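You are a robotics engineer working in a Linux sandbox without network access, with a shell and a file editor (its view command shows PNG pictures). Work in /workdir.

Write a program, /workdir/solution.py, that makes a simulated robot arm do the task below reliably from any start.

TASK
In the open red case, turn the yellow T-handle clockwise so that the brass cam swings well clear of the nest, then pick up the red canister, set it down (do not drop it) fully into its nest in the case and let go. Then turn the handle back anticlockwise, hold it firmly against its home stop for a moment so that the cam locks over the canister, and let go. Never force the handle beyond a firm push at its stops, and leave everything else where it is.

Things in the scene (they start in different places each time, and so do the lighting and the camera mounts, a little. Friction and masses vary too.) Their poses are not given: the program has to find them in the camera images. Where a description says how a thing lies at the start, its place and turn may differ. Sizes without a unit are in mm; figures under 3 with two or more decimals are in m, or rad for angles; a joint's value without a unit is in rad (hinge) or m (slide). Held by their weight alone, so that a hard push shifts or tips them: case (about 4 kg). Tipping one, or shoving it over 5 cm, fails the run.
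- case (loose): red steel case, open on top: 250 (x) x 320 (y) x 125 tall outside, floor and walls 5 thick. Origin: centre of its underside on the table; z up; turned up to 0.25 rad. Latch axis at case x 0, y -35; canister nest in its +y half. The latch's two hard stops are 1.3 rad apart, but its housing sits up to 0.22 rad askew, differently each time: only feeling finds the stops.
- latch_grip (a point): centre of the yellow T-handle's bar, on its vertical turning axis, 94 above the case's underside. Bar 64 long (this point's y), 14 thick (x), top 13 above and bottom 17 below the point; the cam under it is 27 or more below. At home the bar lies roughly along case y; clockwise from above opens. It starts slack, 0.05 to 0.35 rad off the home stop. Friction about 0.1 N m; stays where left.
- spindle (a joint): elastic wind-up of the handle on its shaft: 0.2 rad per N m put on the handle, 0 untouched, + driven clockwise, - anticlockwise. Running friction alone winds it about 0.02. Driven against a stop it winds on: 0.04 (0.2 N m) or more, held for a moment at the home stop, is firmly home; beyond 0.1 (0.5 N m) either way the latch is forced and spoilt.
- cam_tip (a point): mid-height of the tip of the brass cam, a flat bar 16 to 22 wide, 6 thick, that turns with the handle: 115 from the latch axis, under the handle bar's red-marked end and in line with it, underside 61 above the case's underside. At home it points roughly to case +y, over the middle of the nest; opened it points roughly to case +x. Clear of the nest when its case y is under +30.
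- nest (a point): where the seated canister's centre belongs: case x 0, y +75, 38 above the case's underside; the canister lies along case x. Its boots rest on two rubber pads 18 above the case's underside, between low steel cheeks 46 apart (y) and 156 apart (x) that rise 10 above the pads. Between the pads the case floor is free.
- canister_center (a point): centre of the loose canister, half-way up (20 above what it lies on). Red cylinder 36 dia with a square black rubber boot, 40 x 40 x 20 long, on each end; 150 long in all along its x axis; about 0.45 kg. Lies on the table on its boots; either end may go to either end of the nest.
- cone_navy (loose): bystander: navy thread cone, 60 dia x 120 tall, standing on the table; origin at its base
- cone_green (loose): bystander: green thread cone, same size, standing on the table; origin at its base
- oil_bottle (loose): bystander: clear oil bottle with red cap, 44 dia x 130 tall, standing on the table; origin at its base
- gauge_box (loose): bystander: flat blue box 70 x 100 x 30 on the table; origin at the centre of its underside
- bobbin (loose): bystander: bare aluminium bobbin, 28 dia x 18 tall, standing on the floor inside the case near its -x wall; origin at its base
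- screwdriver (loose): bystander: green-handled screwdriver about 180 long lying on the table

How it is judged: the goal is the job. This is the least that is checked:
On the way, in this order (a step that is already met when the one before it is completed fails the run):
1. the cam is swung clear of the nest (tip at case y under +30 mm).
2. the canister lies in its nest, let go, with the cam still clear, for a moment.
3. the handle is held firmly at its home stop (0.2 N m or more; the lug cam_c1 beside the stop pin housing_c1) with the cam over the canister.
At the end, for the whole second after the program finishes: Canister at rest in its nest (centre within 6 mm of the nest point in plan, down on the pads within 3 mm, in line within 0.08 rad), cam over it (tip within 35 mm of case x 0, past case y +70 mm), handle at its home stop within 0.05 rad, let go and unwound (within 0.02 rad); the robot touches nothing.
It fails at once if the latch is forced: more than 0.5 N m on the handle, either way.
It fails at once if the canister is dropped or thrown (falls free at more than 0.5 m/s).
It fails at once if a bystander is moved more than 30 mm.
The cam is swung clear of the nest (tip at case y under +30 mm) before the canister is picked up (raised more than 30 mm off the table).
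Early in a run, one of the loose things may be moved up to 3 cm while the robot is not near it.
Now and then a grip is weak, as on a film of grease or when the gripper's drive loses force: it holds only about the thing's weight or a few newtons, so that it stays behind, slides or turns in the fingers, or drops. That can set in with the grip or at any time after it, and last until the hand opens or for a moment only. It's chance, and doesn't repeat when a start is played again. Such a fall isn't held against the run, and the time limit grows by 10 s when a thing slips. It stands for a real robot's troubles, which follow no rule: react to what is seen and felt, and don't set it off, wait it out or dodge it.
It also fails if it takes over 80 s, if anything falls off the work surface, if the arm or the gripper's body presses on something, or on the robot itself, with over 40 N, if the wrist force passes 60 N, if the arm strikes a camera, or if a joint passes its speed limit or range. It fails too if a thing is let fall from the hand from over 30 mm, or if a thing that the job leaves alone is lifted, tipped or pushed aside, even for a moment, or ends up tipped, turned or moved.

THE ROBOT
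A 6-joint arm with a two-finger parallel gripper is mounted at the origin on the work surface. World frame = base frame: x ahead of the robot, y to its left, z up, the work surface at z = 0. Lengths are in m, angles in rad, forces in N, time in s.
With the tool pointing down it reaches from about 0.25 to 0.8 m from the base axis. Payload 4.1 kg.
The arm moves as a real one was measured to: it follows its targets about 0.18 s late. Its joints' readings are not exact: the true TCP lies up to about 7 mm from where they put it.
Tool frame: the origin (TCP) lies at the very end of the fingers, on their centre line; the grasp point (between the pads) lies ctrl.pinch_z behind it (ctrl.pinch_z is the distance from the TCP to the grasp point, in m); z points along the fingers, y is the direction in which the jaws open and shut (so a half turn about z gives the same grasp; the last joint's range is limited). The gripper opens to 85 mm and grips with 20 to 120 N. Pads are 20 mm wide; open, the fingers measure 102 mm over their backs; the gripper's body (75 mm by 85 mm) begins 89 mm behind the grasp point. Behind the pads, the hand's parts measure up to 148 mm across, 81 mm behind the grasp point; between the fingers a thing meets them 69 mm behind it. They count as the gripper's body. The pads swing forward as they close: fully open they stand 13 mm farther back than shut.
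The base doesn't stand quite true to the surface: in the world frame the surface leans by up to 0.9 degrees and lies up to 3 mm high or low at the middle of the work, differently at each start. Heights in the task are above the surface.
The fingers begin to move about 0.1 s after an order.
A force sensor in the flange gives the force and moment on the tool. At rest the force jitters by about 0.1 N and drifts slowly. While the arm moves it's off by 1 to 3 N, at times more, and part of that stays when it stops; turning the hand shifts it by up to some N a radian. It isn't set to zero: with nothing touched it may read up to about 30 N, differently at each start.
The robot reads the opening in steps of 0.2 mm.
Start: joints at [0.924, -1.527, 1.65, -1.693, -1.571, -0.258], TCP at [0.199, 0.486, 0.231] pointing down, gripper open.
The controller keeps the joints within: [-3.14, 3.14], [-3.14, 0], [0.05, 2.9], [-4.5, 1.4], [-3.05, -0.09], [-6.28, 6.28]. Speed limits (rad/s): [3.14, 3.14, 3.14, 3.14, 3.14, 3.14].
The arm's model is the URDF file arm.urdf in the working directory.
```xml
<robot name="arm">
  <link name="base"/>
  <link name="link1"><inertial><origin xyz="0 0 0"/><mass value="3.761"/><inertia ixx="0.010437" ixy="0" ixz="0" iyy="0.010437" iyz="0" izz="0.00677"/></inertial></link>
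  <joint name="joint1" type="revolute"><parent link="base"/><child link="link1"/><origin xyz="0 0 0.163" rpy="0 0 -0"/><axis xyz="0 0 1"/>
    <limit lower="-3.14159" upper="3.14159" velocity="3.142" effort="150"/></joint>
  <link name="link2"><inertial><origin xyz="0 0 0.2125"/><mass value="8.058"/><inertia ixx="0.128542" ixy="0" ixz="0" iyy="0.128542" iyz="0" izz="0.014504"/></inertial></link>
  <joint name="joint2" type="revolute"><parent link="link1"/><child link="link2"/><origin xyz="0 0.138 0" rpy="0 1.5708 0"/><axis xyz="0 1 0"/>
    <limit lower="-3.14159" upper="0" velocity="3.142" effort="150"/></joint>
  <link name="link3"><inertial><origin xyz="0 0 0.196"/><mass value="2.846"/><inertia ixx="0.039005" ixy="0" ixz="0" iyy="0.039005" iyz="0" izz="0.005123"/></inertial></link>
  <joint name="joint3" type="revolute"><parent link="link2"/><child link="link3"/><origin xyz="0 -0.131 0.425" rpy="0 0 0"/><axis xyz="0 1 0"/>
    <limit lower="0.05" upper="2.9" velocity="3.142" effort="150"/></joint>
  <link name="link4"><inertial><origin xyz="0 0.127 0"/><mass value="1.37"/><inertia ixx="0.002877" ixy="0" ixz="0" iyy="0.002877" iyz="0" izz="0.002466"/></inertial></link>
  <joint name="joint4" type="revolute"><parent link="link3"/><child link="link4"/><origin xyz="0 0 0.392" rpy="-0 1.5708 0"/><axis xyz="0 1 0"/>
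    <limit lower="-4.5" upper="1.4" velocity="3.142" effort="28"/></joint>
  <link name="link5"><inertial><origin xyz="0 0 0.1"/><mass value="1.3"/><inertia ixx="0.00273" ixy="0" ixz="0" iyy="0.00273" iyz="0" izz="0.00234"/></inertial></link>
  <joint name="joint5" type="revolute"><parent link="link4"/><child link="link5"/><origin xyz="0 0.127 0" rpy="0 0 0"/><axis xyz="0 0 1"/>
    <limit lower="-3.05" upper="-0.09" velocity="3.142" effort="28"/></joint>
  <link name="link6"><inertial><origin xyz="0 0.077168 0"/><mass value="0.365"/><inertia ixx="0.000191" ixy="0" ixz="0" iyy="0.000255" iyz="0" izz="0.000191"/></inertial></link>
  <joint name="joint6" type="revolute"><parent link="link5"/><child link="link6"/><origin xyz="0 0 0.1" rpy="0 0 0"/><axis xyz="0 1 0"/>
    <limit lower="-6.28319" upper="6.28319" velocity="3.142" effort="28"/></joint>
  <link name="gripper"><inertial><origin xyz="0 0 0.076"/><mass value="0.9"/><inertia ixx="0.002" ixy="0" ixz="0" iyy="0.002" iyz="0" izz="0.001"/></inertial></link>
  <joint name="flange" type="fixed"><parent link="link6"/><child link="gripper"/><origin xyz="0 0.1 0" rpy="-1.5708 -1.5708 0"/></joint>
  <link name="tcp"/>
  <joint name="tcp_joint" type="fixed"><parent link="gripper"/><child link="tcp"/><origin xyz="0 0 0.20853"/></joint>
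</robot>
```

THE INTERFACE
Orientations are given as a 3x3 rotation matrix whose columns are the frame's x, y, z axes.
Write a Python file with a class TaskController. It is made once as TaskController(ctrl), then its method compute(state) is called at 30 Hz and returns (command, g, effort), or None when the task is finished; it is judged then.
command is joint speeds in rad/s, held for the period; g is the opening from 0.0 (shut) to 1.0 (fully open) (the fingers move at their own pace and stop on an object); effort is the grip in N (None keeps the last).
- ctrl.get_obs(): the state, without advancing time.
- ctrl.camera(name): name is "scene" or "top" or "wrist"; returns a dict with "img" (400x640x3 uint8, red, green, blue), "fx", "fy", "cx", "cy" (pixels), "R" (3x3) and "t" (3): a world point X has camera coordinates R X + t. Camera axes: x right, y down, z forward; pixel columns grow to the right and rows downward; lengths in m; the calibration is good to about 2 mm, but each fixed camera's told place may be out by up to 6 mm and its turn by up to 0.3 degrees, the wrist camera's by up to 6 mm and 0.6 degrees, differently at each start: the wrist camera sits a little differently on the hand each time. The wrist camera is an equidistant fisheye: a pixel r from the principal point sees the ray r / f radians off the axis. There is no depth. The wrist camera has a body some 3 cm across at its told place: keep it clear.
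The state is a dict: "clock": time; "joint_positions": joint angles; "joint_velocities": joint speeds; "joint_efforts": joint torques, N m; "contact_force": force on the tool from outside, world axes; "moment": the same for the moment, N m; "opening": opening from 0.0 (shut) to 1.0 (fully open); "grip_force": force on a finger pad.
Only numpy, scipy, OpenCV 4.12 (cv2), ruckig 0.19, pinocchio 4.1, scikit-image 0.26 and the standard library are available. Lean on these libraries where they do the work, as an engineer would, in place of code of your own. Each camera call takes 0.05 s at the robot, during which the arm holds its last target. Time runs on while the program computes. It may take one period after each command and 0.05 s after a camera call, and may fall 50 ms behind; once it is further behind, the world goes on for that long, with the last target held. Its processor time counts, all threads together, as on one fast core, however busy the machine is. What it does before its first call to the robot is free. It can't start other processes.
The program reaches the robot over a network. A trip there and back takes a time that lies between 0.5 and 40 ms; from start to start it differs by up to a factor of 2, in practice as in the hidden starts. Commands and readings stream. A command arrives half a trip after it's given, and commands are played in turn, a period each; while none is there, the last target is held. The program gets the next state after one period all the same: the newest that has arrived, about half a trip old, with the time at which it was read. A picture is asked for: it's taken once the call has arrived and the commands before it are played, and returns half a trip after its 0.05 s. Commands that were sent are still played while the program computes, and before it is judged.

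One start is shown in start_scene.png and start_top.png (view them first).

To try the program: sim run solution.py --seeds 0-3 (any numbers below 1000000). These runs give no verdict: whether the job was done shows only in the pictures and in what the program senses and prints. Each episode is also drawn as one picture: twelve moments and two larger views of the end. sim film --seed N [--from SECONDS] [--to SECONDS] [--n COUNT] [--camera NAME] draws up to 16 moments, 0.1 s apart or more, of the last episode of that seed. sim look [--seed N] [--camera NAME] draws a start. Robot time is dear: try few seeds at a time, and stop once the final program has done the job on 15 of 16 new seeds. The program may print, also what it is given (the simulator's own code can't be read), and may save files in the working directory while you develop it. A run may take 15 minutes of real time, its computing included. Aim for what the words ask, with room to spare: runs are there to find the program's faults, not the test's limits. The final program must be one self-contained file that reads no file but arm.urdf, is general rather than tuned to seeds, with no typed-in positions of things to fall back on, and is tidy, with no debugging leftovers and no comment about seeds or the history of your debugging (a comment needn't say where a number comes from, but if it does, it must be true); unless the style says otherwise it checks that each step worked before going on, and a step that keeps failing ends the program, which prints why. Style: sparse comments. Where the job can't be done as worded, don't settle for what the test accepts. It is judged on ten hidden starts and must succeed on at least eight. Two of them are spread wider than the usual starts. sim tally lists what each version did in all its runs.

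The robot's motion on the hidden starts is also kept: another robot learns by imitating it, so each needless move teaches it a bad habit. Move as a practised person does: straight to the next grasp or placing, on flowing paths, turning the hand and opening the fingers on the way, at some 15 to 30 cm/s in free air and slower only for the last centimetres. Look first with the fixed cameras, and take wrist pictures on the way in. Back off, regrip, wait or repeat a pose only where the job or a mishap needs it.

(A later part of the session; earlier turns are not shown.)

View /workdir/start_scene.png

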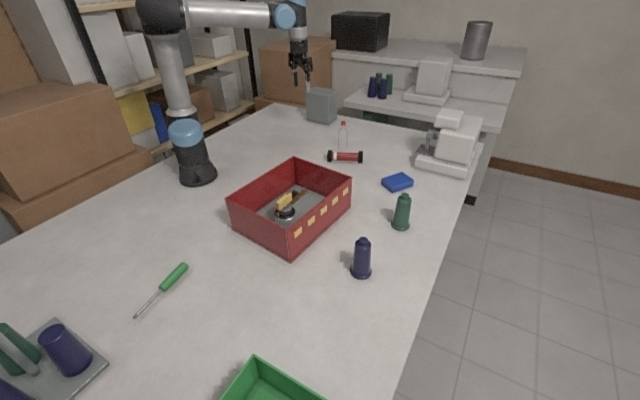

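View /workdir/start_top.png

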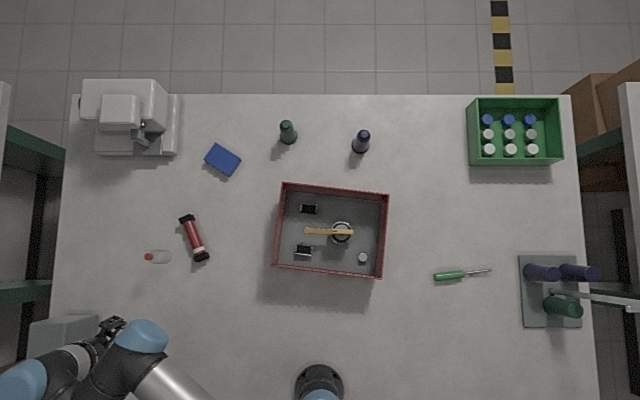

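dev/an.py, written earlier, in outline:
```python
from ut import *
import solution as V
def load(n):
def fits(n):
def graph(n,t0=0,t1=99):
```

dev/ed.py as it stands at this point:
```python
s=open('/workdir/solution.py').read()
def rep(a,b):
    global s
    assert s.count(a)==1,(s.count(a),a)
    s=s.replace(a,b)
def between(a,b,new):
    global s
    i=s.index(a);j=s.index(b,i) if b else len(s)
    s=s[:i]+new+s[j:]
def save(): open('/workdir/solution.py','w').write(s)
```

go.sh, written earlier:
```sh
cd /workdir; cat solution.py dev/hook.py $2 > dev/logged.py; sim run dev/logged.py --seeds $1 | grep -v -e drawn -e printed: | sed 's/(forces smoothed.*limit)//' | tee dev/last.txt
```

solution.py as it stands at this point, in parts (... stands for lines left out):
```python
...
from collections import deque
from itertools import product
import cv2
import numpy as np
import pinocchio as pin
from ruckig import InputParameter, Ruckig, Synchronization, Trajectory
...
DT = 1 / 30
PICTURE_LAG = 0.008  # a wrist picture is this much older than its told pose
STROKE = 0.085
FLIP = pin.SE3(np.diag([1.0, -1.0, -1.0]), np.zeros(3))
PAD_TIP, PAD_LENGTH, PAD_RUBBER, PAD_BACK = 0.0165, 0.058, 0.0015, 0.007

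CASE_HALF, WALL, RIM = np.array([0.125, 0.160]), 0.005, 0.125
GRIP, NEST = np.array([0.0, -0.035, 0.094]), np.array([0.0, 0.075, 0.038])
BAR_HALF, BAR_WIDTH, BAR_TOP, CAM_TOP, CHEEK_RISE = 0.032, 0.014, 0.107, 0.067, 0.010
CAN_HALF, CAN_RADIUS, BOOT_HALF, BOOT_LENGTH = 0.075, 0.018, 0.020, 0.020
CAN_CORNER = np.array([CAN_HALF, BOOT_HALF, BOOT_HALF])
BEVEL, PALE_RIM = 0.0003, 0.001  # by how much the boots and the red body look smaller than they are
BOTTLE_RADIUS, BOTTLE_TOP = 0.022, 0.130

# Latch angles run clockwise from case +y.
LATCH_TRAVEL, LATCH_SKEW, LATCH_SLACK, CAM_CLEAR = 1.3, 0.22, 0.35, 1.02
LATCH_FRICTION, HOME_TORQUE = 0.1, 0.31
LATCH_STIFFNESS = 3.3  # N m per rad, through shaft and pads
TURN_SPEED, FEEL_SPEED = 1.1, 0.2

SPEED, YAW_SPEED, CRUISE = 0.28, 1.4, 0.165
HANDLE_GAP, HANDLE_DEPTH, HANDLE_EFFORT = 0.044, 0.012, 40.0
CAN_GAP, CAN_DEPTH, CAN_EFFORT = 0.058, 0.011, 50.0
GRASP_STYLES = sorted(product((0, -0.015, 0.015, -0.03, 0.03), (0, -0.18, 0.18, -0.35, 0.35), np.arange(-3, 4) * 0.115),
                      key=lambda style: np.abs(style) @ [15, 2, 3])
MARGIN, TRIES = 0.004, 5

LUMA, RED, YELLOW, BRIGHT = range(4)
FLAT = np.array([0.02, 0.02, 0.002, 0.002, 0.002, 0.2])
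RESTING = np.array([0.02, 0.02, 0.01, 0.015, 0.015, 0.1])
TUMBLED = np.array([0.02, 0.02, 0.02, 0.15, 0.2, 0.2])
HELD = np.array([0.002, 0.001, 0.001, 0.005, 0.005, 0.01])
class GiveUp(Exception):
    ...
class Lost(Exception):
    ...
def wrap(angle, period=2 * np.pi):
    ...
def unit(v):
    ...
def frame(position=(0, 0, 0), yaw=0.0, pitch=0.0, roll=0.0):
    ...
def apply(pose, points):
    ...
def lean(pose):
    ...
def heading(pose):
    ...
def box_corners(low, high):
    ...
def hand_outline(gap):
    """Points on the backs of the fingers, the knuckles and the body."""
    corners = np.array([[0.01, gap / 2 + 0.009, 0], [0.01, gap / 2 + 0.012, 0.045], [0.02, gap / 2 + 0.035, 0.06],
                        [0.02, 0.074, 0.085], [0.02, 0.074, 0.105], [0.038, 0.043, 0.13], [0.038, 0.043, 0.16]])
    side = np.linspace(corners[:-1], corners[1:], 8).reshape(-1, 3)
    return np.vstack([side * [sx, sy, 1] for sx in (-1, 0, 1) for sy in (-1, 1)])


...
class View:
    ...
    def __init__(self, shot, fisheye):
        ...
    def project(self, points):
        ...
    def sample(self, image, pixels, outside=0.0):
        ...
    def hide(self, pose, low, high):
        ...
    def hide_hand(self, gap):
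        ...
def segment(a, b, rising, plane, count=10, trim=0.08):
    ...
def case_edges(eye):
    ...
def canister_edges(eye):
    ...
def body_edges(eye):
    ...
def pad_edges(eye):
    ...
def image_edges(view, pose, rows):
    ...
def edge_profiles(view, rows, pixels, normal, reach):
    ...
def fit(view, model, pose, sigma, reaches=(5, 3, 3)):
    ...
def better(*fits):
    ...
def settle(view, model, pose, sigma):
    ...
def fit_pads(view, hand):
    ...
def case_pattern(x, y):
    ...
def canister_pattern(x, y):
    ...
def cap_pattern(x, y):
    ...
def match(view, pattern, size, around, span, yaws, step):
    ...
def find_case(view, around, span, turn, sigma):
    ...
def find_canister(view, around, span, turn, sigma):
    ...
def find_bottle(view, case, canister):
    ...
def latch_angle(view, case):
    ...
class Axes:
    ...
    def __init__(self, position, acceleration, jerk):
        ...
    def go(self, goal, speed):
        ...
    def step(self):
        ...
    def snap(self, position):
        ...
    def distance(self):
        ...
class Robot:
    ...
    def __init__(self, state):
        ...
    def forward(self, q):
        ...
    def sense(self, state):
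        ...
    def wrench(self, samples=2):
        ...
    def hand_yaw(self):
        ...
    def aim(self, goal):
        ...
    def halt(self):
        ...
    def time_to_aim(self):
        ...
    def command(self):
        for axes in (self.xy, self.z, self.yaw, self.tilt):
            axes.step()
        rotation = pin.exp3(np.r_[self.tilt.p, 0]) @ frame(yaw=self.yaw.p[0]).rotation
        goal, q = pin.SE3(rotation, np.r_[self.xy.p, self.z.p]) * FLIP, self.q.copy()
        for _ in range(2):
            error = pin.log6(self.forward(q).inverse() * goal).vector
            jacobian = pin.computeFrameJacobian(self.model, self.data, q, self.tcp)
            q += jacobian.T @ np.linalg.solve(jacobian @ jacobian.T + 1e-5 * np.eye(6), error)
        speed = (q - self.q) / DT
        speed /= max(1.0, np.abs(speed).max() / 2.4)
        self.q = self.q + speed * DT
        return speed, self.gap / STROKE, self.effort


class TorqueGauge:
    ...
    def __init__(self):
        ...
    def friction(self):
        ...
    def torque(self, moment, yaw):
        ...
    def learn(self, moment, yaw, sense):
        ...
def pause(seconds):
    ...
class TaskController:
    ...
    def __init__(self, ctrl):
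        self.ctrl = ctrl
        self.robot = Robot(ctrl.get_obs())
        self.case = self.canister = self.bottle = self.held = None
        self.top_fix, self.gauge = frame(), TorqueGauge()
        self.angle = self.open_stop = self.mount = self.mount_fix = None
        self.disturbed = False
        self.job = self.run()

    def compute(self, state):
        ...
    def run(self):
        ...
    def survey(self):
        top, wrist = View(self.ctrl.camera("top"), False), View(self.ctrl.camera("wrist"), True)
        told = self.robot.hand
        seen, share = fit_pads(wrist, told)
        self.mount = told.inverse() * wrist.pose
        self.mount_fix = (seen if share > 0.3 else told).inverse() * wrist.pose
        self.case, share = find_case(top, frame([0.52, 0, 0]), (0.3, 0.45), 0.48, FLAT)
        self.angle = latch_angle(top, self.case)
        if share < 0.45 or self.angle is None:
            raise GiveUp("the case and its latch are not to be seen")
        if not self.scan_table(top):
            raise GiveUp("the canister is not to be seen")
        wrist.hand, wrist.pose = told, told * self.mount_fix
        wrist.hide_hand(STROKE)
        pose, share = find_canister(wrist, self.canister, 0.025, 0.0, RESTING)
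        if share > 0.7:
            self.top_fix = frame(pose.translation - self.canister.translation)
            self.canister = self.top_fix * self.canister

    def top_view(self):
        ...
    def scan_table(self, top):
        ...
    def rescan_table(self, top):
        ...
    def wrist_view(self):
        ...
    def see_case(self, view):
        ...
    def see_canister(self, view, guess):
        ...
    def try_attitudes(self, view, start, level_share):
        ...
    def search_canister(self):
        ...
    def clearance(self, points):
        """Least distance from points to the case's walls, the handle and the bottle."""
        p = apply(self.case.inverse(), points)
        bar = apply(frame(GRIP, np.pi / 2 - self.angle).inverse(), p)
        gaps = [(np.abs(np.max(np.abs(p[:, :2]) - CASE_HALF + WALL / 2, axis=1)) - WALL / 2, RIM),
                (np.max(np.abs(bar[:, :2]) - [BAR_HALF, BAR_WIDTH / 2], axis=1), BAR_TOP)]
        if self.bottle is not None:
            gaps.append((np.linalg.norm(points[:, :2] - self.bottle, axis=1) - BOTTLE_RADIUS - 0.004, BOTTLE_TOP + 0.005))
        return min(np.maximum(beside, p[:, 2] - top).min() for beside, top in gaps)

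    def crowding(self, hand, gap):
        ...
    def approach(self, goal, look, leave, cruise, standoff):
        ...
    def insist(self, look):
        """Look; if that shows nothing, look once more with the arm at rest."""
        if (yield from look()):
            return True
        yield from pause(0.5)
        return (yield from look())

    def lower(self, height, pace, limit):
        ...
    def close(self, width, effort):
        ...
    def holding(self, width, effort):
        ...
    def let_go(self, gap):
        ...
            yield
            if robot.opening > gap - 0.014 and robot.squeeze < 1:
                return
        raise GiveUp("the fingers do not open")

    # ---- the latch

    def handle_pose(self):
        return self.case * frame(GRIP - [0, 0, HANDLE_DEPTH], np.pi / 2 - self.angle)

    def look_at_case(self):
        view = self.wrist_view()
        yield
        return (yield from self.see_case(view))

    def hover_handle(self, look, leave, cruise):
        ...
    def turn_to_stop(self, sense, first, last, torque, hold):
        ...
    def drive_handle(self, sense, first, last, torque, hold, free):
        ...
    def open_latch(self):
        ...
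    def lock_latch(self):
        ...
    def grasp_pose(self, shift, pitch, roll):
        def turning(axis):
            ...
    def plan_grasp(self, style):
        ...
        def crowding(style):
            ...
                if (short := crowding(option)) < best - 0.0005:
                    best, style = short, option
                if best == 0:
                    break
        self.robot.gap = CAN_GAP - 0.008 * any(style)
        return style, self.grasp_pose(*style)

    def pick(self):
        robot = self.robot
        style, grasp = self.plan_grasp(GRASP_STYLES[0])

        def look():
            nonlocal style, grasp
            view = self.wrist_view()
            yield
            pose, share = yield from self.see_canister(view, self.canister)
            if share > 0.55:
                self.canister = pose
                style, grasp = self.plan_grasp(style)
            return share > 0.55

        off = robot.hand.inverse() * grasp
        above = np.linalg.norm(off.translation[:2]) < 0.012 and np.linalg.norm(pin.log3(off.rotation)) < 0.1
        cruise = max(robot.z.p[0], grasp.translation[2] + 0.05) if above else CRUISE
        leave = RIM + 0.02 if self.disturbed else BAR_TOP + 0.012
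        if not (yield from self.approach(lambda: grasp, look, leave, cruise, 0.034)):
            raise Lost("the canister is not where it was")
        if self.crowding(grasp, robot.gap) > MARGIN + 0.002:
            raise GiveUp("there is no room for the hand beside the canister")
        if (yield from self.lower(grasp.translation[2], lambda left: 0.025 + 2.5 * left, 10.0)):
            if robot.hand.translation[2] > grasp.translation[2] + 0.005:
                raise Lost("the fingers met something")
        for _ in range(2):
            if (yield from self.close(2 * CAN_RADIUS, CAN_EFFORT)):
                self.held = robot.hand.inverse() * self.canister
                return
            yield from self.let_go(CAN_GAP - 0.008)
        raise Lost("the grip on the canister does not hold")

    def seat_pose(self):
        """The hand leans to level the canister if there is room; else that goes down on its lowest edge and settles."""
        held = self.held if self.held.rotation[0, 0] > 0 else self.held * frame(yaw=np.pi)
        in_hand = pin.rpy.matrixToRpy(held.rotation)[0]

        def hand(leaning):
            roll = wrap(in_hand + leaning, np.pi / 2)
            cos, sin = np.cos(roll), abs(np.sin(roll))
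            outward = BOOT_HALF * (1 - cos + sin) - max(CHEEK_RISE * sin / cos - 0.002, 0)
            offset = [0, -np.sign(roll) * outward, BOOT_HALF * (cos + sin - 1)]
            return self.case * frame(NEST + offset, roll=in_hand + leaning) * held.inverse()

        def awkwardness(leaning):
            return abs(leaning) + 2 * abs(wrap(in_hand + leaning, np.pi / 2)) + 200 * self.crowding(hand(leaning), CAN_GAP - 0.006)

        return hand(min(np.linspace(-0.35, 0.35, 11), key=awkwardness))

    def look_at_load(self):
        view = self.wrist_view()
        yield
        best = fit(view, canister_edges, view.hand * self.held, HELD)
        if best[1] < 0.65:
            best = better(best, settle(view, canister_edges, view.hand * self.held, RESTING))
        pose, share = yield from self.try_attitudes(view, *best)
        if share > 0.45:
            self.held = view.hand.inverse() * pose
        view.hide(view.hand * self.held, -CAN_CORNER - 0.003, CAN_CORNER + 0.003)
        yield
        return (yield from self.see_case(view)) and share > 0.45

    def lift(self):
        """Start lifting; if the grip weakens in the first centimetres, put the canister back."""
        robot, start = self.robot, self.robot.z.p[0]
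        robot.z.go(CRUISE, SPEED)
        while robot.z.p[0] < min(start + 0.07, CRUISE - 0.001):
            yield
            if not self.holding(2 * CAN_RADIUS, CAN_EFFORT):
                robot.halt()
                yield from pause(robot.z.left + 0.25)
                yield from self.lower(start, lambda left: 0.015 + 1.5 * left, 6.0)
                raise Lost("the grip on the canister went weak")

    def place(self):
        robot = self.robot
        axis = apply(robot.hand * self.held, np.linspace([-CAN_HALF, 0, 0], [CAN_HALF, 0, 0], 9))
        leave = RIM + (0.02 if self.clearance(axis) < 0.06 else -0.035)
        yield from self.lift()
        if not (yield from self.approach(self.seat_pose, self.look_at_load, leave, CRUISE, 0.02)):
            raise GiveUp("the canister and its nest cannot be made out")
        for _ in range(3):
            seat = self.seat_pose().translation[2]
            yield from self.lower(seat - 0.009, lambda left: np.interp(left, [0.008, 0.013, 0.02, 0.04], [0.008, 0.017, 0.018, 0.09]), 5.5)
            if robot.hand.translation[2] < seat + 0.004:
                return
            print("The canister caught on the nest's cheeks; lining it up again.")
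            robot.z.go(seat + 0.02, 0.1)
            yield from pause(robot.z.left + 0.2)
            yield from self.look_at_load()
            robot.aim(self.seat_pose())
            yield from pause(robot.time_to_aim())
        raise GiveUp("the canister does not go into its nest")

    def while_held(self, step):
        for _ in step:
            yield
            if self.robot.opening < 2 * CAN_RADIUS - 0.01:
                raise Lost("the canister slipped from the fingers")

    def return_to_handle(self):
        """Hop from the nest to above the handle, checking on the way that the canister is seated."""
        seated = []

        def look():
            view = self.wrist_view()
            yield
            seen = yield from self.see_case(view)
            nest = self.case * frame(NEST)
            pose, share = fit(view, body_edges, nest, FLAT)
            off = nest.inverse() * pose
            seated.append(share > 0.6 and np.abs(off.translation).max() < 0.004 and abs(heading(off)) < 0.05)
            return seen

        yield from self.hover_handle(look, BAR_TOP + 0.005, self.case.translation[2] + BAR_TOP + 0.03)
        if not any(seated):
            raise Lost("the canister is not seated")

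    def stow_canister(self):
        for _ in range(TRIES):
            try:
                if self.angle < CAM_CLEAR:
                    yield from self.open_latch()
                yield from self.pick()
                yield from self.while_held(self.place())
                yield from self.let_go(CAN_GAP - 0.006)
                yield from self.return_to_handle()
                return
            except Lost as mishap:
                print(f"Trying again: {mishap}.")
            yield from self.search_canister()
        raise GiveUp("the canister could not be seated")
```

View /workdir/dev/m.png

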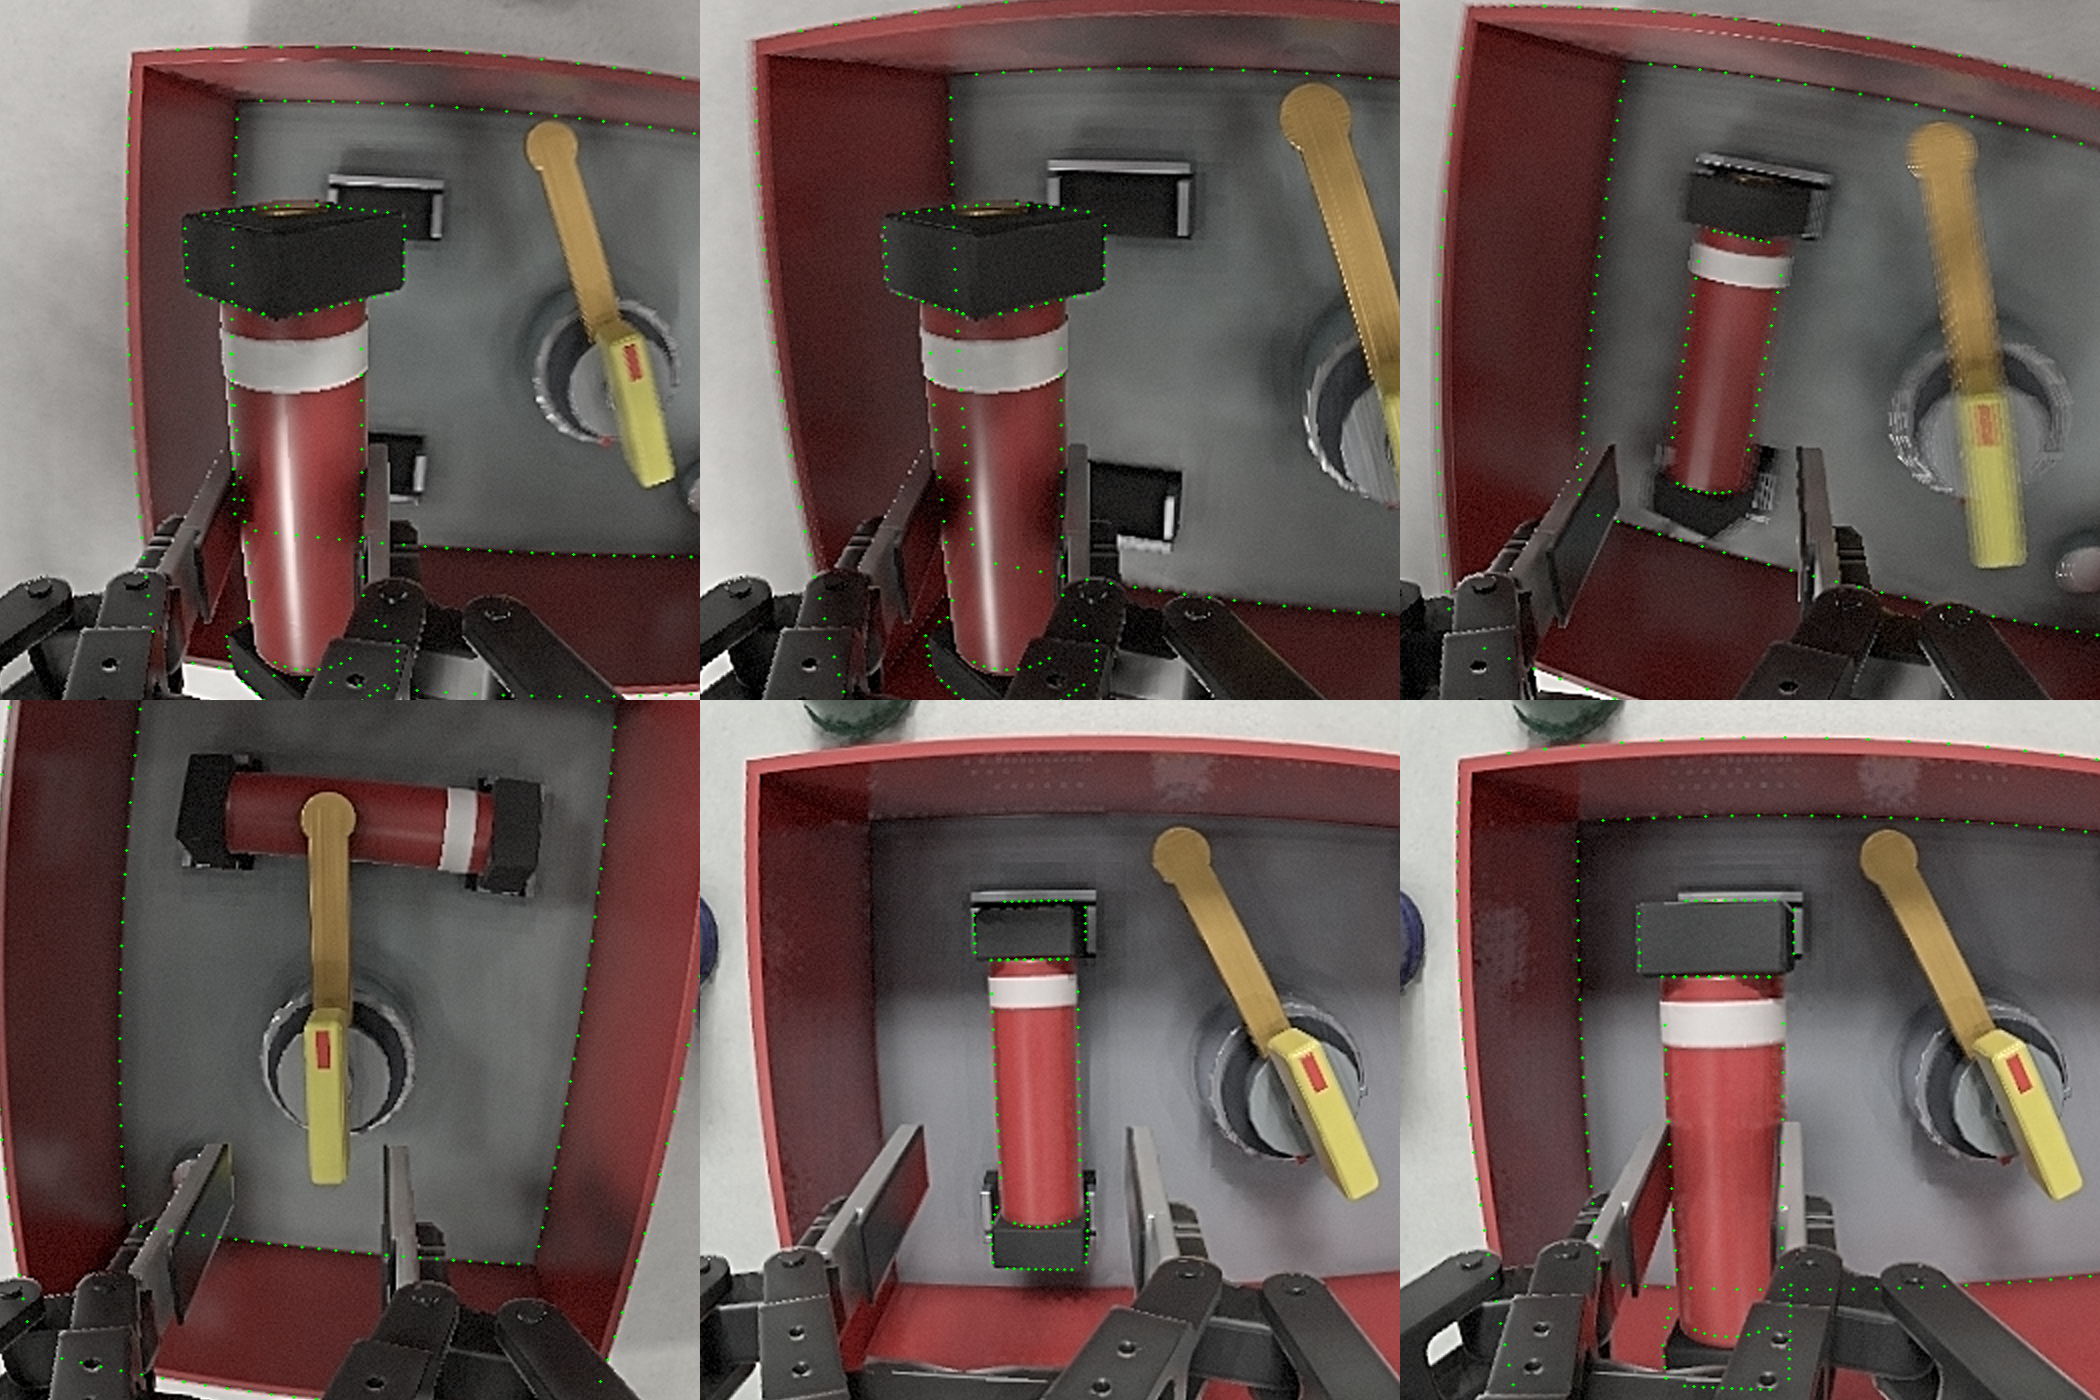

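```bash
cd /workdir; python - <<'E'
import sys;sys.path.insert(0,'dev')
from an import *
log,pics,F,msg=load('r588255')
for i in (11,15,17,18,19,21,22,23,24):
    fs=[f for f in F if f['view']==i]
    for m in('case_edges','canister_edges','body_edges'):
        g=[f for f in fs if f['model']==m]
        if g:
            f=max(g,key=lambda f:f['share']);l=min(log,key=lambda l:abs(l['clock']-pics[i][2]))
            print(i,m,'%.2f'%f['share'],vec(pin.SE3(f['pose'])).round(1),vec(pin.SE3(f['hand']).inverse()*pin.SE3(f['pose'])).round(1),'%.1f'%(l['opening']*85))
cv2.imwrite('dev/g.png',graph('r588255',19,39))
tile([im[40:740,50:950] for im in views('r588255',[18,19],2)],2)
E
```

View /workdir/dev/g.png

View /workdir/dev/m.png

```text
11 case_edges 0.93 [ 694.3 -134.8   -2.5    3.4    0.3  -87.5] [  61.5  -75.9 -217.6    3.4    0.5   -1.1] 50.0
11 canister_edges 0.89 [ 659.8 -104.5   22.4    7.5   -1.9 -153.1] [  24.6  -48.7 -192.7    7.6   -1.5  -66.7] 50.0
15 case_edges 1.00 [ 665.6 -119.    -1.3    2.9   10.2 -239.9] [ -17.2  -63.6 -165.4   -1.9   20.5 -154.1] 30.1
15 canister_edges 0.72 [696.3 -58.1 161.3 -60.5 477.1  24.1] [  9.8   0.2  -3.2 -83.9 485.  107.9] 30.1
17 case_edges 1.00 [ 667.  -117.4   -2.     8.9    0.2 -241. ] [ -10.2   36.8 -136.3   23.   199.2 -479.1] 52.1
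17 body_edges 0.92 [ 683.2  -45.2   41.1    8.9    0.3 -238.4] [  30.4  100.5  -96.2   23.3  199.4 -476.5] 52.1
18 case_edges 1.00 [ 666.7 -117.8   -1.5    6.8    2.8 -238.3] [  12.1   32.2 -136.4    4.3   34.7 -493.7] 52.1
18 body_edges 0.92 [ 682.9  -45.8   42.1    6.9    3.2 -233.8] [  47.4   97.5  -93.6    4.5   35.1 -489.2] 52.1
19 case_edges 1.00 [ 666.6 -117.9   -1.8    7.1    4.4 -238.5] [  16.2   29.9 -165.8    0.7    2.  -494.1] 50.0
19 canister_edges 0.76 [ 685.1  -49.7   50.8  -10.9  -41.9 -246.1] [  51.4   91.6 -113.6  -23.3  -42.  -501.6] 50.0
21 canister_edges 0.81 [ 684.9  -49.    53.9  -27.8  -67.6 -236.7] [ -6.4   2.4 -79.6 -19.1  -6.5   6.3] 58.0
22 case_edges 1.00 [ 665.5 -118.6   -2.9    5.3   10.5 -240.8] [ -13.2  -72.2 -134.7    3.8   80.8   -4.7] 29.8
22 canister_edges 0.85 [ 684.3  -48.5  130.5  -20.9  -28.  -243.8] [ -2.1   0.3  -1.8 -17.7  39.5  -6.9] 29.8
23 case_edges 1.00 [ 665.6 -118.6    0.6    4.3   11.9 -240.8] [  -4.4  -74.8 -114.7    4.1   23.6   -7.1] 29.8
23 canister_edges 0.76 [ 686.9  -46.3  114.3   40.3  -74.4 -246.8] [  0.9   0.4  -1.   49.8 -57.7 -13.6] 29.8
24 case_edges 0.98 [ 666.3 -117.5   -1.1   -4.    13.3 -241.9] [  4.2 -72.6 -60.5  -8.7 -57.7 -16.5] 29.8
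24 canister_edges 0.76 [ 683.4  -46.9   58.8   54.6    6.6 -238.4] [  0.9   0.3  -0.9  49.9 -57.7 -11. ] 29.8
```

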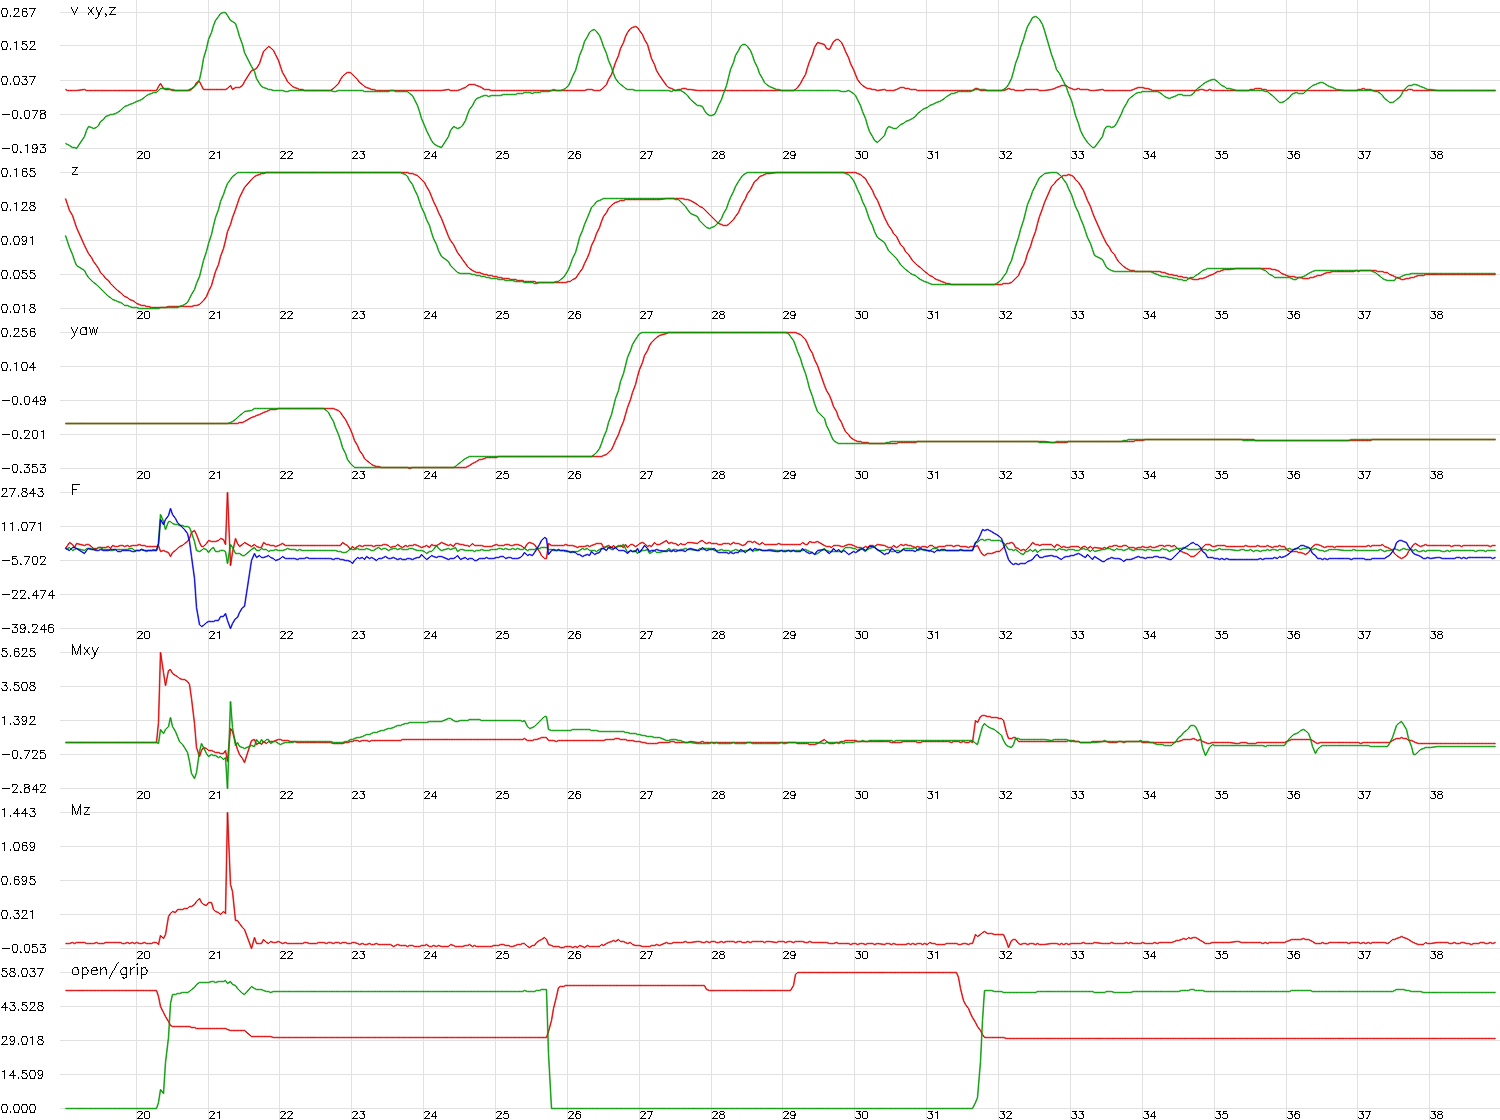

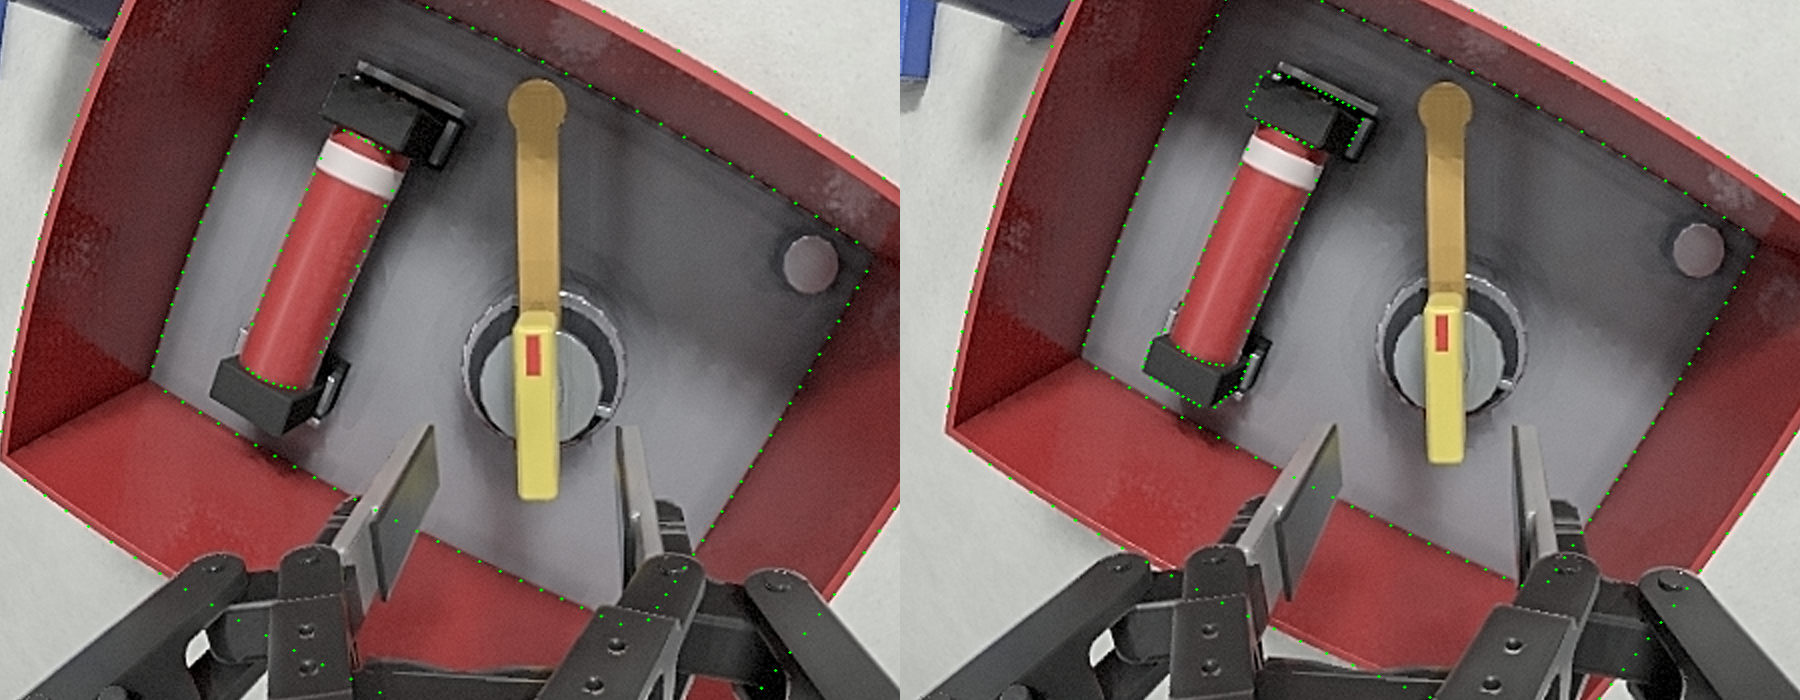

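```bash
cd /workdir/dev; cat > edit8.py <<'E'
from ed import *
between("        bar = apply(frame(GRIP","        if self.bottle is not None",'''        latch = apply(self.latch_frame().inverse(), p)

        def outside(q, centre, half):
            return np.max(np.abs(q[:, :2] - centre) - half, axis=1)

        gaps = [(np.abs(outside(p, 0, CASE_HALF - WALL / 2)) - WALL / 2, RIM),
                (outside(latch, 0, [BAR_HALF, BAR_WIDTH / 2]), BAR_TOP),
                (outside(latch, [CAM_LENGTH / 2, 0], [CAM_LENGTH / 2, CAM_HALF]), CAM_TOP),
                (np.hypot(latch[:, 0], latch[:, 1]) - HOUSING_RADIUS, CAM_TOP),
                (outside(np.c_[np.abs(p[:, 0]), p[:, 1]], [0.065, NEST[1]], [0.017, 0.027]), NEST[2] - BOOT_HALF + CHEEK_RISE)]
''')
rep("the case's walls, the handle and the bottle","the case's walls, the latch, the nest and the bottle")
rep("BAR_HALF, BAR_WIDTH, BAR_TOP, CAM_TOP, CHEEK_RISE = 0.032, 0.014, 0.107, 0.067, 0.010","""BAR_HALF, BAR_WIDTH, BAR_TOP, HOUSING_RADIUS = 0.032, 0.014, 0.107, 0.032
CAM_LENGTH, CAM_HALF, CAM_TOP, CHEEK_RISE = 0.115, 0.011, 0.067, 0.010""")
rep('''    def handle_pose(self):
        return self.case * frame(GRIP - [0, 0, HANDLE_DEPTH], np.pi / 2 - self.angle)
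''','''    def latch_frame(self):
        """At the grip point in the case's frame, x along the cam."""
        return frame(GRIP, np.pi / 2 - self.angle)

    def handle_pose(self):
        return self.case * self.latch_frame() * frame([0, 0, -HANDLE_DEPTH])
''')
rep("corners = np.array([[0.01, gap / 2 + 0.009, 0],","corners = np.array([[0.01, gap / 2, 0], [0.01, gap / 2 + 0.009, 0],")
rep('''        if (yield from look()):
            return True''','''        if look is None or (yield from look()):
            return True''')
rep("        self.disturbed = False\n","        self.disturbed = self.reseated = False\n")
rep("self.case = self.canister = self.bottle = self.held = None","self.case = self.canister = self.free_spot = self.bottle = self.held = None")
rep("            self.canister = self.top_fix * self.canister\n","            self.canister = self.top_fix * self.canister\n        self.free_spot = self.canister\n")
rep('''        held = self.held if self.held.rotation[0, 0] > 0 else self.held * frame(yaw=np.pi)
        in_hand = pin.rpy.matrixToRpy(held.rotation)[0]
''','''        held, in_hand = self.held, self.held_roll()
''')
rep("                self.held = robot.hand.inverse() * self.canister\n","""                held = robot.hand.inverse() * self.canister
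                self.held = held if held.rotation[0, 0] > 0 else held * frame(yaw=np.pi)
""")
rep("    def seat_pose(self):",'''    def held_roll(self):
        return pin.rpy.matrixToRpy(self.held.rotation)[0]

    def seat_pose(self):''')
between("    def look_at_load(","    def return_to_handle(",'''    def look_at_load(self):
        view = self.wrist_view()
        yield
        best = fit(view, canister_edges, view.hand * self.held, HELD)
        if best[1] < 0.65:
            best = better(best, settle(view, canister_edges, view.hand * self.held, RESTING))
        pose, share = yield from self.try_attitudes(view, *best)
        if share > 0.45:
            self.held = view.hand.inverse() * pose
        view.hide(view.hand * self.held, -CAN_CORNER - 0.003, CAN_CORNER + 0.003)
        yield
        return (yield from self.see_case(view)) and share > 0.45

    def ease_from_under_cam(self, axis):
        """Lift slowly past the cam, stepping aside each time the canister catches on it."""
        robot, latch = self.robot, self.case * self.latch_frame()
        p = apply(latch.inverse(), axis)
        if not np.any((p[:, 0] > -BOOT_HALF) & (np.abs(p[:, 1]) < CAM_HALF + BOOT_HALF + 0.005)):
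            return
        away = latch.rotation[:2, 1] * np.sign(p[:, 1].mean())
        free, catches = robot.wrench(6)[2], 0
        robot.z.go(self.case.translation[2] + CAM_TOP, 0.025)
        while robot.z.left:
            yield
            free = min(free, robot.wrench()[2] + 8) if robot.hand.translation[2] < self.canister.translation[2] - 0.006 else free
            if robot.wrench()[2] < free - 18:
                catches += 1
                robot.z.snap(robot.hand.translation[2] - 0.003)
                if catches > 2:
                    raise GiveUp("the canister is caught under the cam")
                robot.xy.go(robot.xy.p + 0.01 * away, 0.03)
                yield from pause(robot.xy.left + 0.2)
                robot.z.go(self.case.translation[2] + CAM_TOP, 0.025)

    def lift(self):
        """Start lifting; if the grip weakens in the first centimetres, put the canister back."""
        robot, start = self.robot, self.robot.z.p[0]
        robot.z.go(CRUISE, SPEED)
        while robot.z.p[0] < min(start + 0.07, CRUISE - 0.001):
            yield
            if not self.holding(2 * CAN_RADIUS, CAN_EFFORT):
                robot.halt()
                yield from pause(robot.z.left + 0.25)
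                yield from self.lower(start, lambda left: 0.015 + 1.5 * left, 6.0)
                raise Lost("the grip on the canister went weak")

    def set_down(self, height):
        """Feel for the surface, slowly from the height of the nest's cheeks."""
        return (yield from self.lower(height - 0.009, lambda left: np.interp(left, *TOUCHDOWN), 5.5))

    def place(self, leave):
        robot = self.robot
        if not (yield from self.approach(self.seat_pose, self.look_at_load, leave, CRUISE, 0.02)):
            return False
        for _ in range(2):
            seat = self.seat_pose().translation[2]
            yield from self.set_down(seat)
            if robot.hand.translation[2] < seat + 0.004:
                return True
            print("The canister caught on the nest's cheeks.")
            robot.z.go(seat + 0.02, 0.1)
            yield from pause(robot.z.left + 0.2)
            yield from self.look_at_load()
            robot.aim(self.seat_pose())
            yield from pause(robot.time_to_aim())
        return False

    def lay_aside(self):
        """Put the canister back on the table, where it will lie flat."""
        yaw = self.robot.yaw.p[0] + wrap(heading(self.free_spot) - self.robot.yaw.p[0], np.pi)
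        hand = frame(self.free_spot.translation, yaw, roll=self.held_roll()) * self.held.inverse()
        yield from self.approach(lambda: hand, None, CRUISE, CRUISE + 0.01, 0.03)
        yield from pause(self.robot.z.left)
        yield from self.lower(hand.translation[2] - 0.012, lambda left: 0.016, 5.5)
        yield from self.let_go(CAN_GAP)

    def carry(self):
        robot = self.robot
        axis = apply(self.canister, np.linspace([-CAN_HALF, 0, 0], [CAN_HALF, 0, 0], 11))
        from_case = np.all(np.abs(self.case.actInv(self.canister.translation)[:2]) < CASE_HALF)
        if from_case:
            yield from self.ease_from_under_cam(axis)
        yield from self.lift()
        square = True
        if from_case:
            yield from pause(robot.z.left + 0.2)
            square = (yield from self.look_at_load()) and abs(wrap(self.held_roll(), np.pi / 2)) < 0.15
            square, self.reseated = square and self.held.translation[2] > 0.004 and not self.reseated, True
        if not square or not (yield from self.place(RIM + (0.02 if self.clearance(axis) < 0.06 else -0.035))):
            yield from self.lay_aside()
            raise Lost("the canister would not seat as it was held")

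    def while_held(self, step):
        """Run a step, braking a fast descent when the grip weakens and breaking off when the canister goes."""
        robot = self.robot
        for _ in step:
            yield
            lost = robot.opening < 2 * CAN_RADIUS - 0.009
            if robot.z.v[0] < (0 if lost else -0.06) and not self.holding(2 * CAN_RADIUS, CAN_EFFORT):
                goal = robot.z.goal
                robot.z.snap(min(robot.hand.translation[2], robot.z.p[0] + 0.022))
                robot.z.go(robot.z.p if lost else goal, 0.05)
            if lost:
                raise Lost("the canister slipped from the fingers")

''')
rep("yield from self.while_held(self.place())","yield from self.while_held(self.carry())")
rep("np.abs(off.translation).max() < 0.004 and","np.all(np.abs(off.translation) < [0.004, 0.004, 0.0025]) and")
rep("GRASP_STYLES =","TOUCHDOWN = [0.008, 0.013, 0.02, 0.04], [0.008, 0.017, 0.018, 0.09]  # way left, speed\nGRASP_STYLES =")
rep("            free = min(free, robot.wrench()[2] + 8) if robot.hand.translation[2] < self.canister.translation[2] - 0.006 else free\n","")
rep("        free, catches = robot.wrench(6)[2], 0\n","        catches = 0\n")
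rep("if robot.wrench()[2] < free - 18:","if robot.wrench()[2] < empty - 13:")
rep("def ease_from_under_cam(self, axis):","def ease_from_under_cam(self, axis, empty):")
rep("self.ease_from_under_cam(axis)","self.ease_from_under_cam(axis, empty)")
rep("    def carry(self):","    def carry(self, empty):")
rep('''                yield from self.pick()
                yield from self.while_held(self.carry())''','''                empty = yield from self.pick()
                yield from self.while_held(self.carry(empty))''')
rep('''        for _ in range(2):
            if (yield from self.close(2''','''        empty = robot.wrench(6)[2]
        for _ in range(2):
            if (yield from self.close(2''')
rep('''frame(yaw=np.pi)
                return
''','''frame(yaw=np.pi)
                return empty
''')
rep('''    def pick(self):
''','''    def pick(self):
        """Grasp the canister; returns the vertical force that the empty hand read."""
''')
rep('''    def set_down(self, height):
        """Feel for the surface, slowly from the height of the nest's cheeks."""
        return (yield from self.lower(height - 0.009, lambda left: np.interp(left, *TOUCHDOWN), 5.5))

''','')
rep("yield from self.set_down(seat)","yield from self.lower(seat - 0.009, lambda left: np.interp(left, *TOUCHDOWN), 5.5)")
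save()
E
python edit8.py; cat > inj_drop.py <<'E'

def _inject(s,st,out):
    if not hasattr(s,'t_inj'):
        s.t_inj=None;s.frac=(abs(_PICS[0][0]['t'][0])*1e6)%1
    if s.t_inj is None and 'carry/place' in s.stack():
        s.t_inj=st['clock']+s.frac*2.2;print('inject at %.1f'%s.t_inj)
    if s.t_inj and s.t_inj<st['clock']<s.t_inj+.13: return out[0],.46,out[2]
    return out
TaskController.inject=_inject
E
cd ..; bash dev/go.sh 26-33 dev/inj_drop.py;  python dev/sm.py >/dev/null
```

View /workdir/dev/end.png

```text
seed 26: ran (20.32 s)
  peaks : {'wrist_N': 13.0, 'joint_speed': 0.35}
    log r666366
    13.7 inject at 15.2
    15.6 Trying again: the canister slipped from the fingers.
    18.4 Stopped: there is no room for the hand beside the canister.
seed 27: ran (43.92 s)
  peaks : {'wrist_N': 17.88, 'joint_speed': 0.36}
    log r588255
    12.8 inject at 14.0
    14.4 Trying again: the canister slipped from the fingers.
    26.0 Trying again: the canister would not seat as it was held.
    42.6 Done: the canister is seated and the latch is home.
seed 28: ran (30.6 s)
  peaks : {'wrist_N': 12.25, 'joint_speed': 0.35}
    log r957229
    12.4 inject at 13.0
    13.4 Trying again: the canister slipped from the fingers.
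    29.3 Done: the canister is seated and the latch is home.
seed 29: ran (33.01 s)
  peaks : {'wrist_N': 17.57, 'joint_speed': 0.48}
    log r717594
    13.5 inject at 15.6
    16.0 Trying again: the canister slipped from the fingers.
    31.7 Done: the canister is seated and the latch is home.
seed 30: ran (33.92 s)
  peaks : {'wrist_N': 19.16, 'joint_speed': 0.35}
    log r751854
    13.6 inject at 14.8
    15.1 Trying again: the canister slipped from the fingers.
    32.6 Done: the canister is seated and the latch is home.
seed 31: ran (46.88 s)
  peaks : {'wrist_N': 15.11, 'joint_speed': 0.35}
    log r767383
    13.7 inject at 15.6
    15.9 Trying again: the canister slipped from the fingers.
    22.1 The canister caught on the nest's cheeks.
    23.9 The canister caught on the nest's cheeks.
    30.2 Trying again: the canister would not seat as it was held.
    45.6 Done: the canister is seated and the latch is home.
seed 32: ran (31.79 s, 0.05 s of it while the program computed)
  peaks : {'wrist_N': 17.47, 'joint_speed': 0.35}
    log r419710
    13.1 inject at 13.4
    13.8 Trying again: the canister slipped from the fingers.
    30.5 Done: the canister is seated and the latch is home.
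seed 33: ran (32.34 s)
  peaks : {'wrist_N': 21.81, 'joint_speed': 0.39}
    log r880087
    13.7 inject at 15.6
    15.9 Trying again: the canister slipped from the fingers.
    31.0 Done: the canister is seated and the latch is home.
8 run
```

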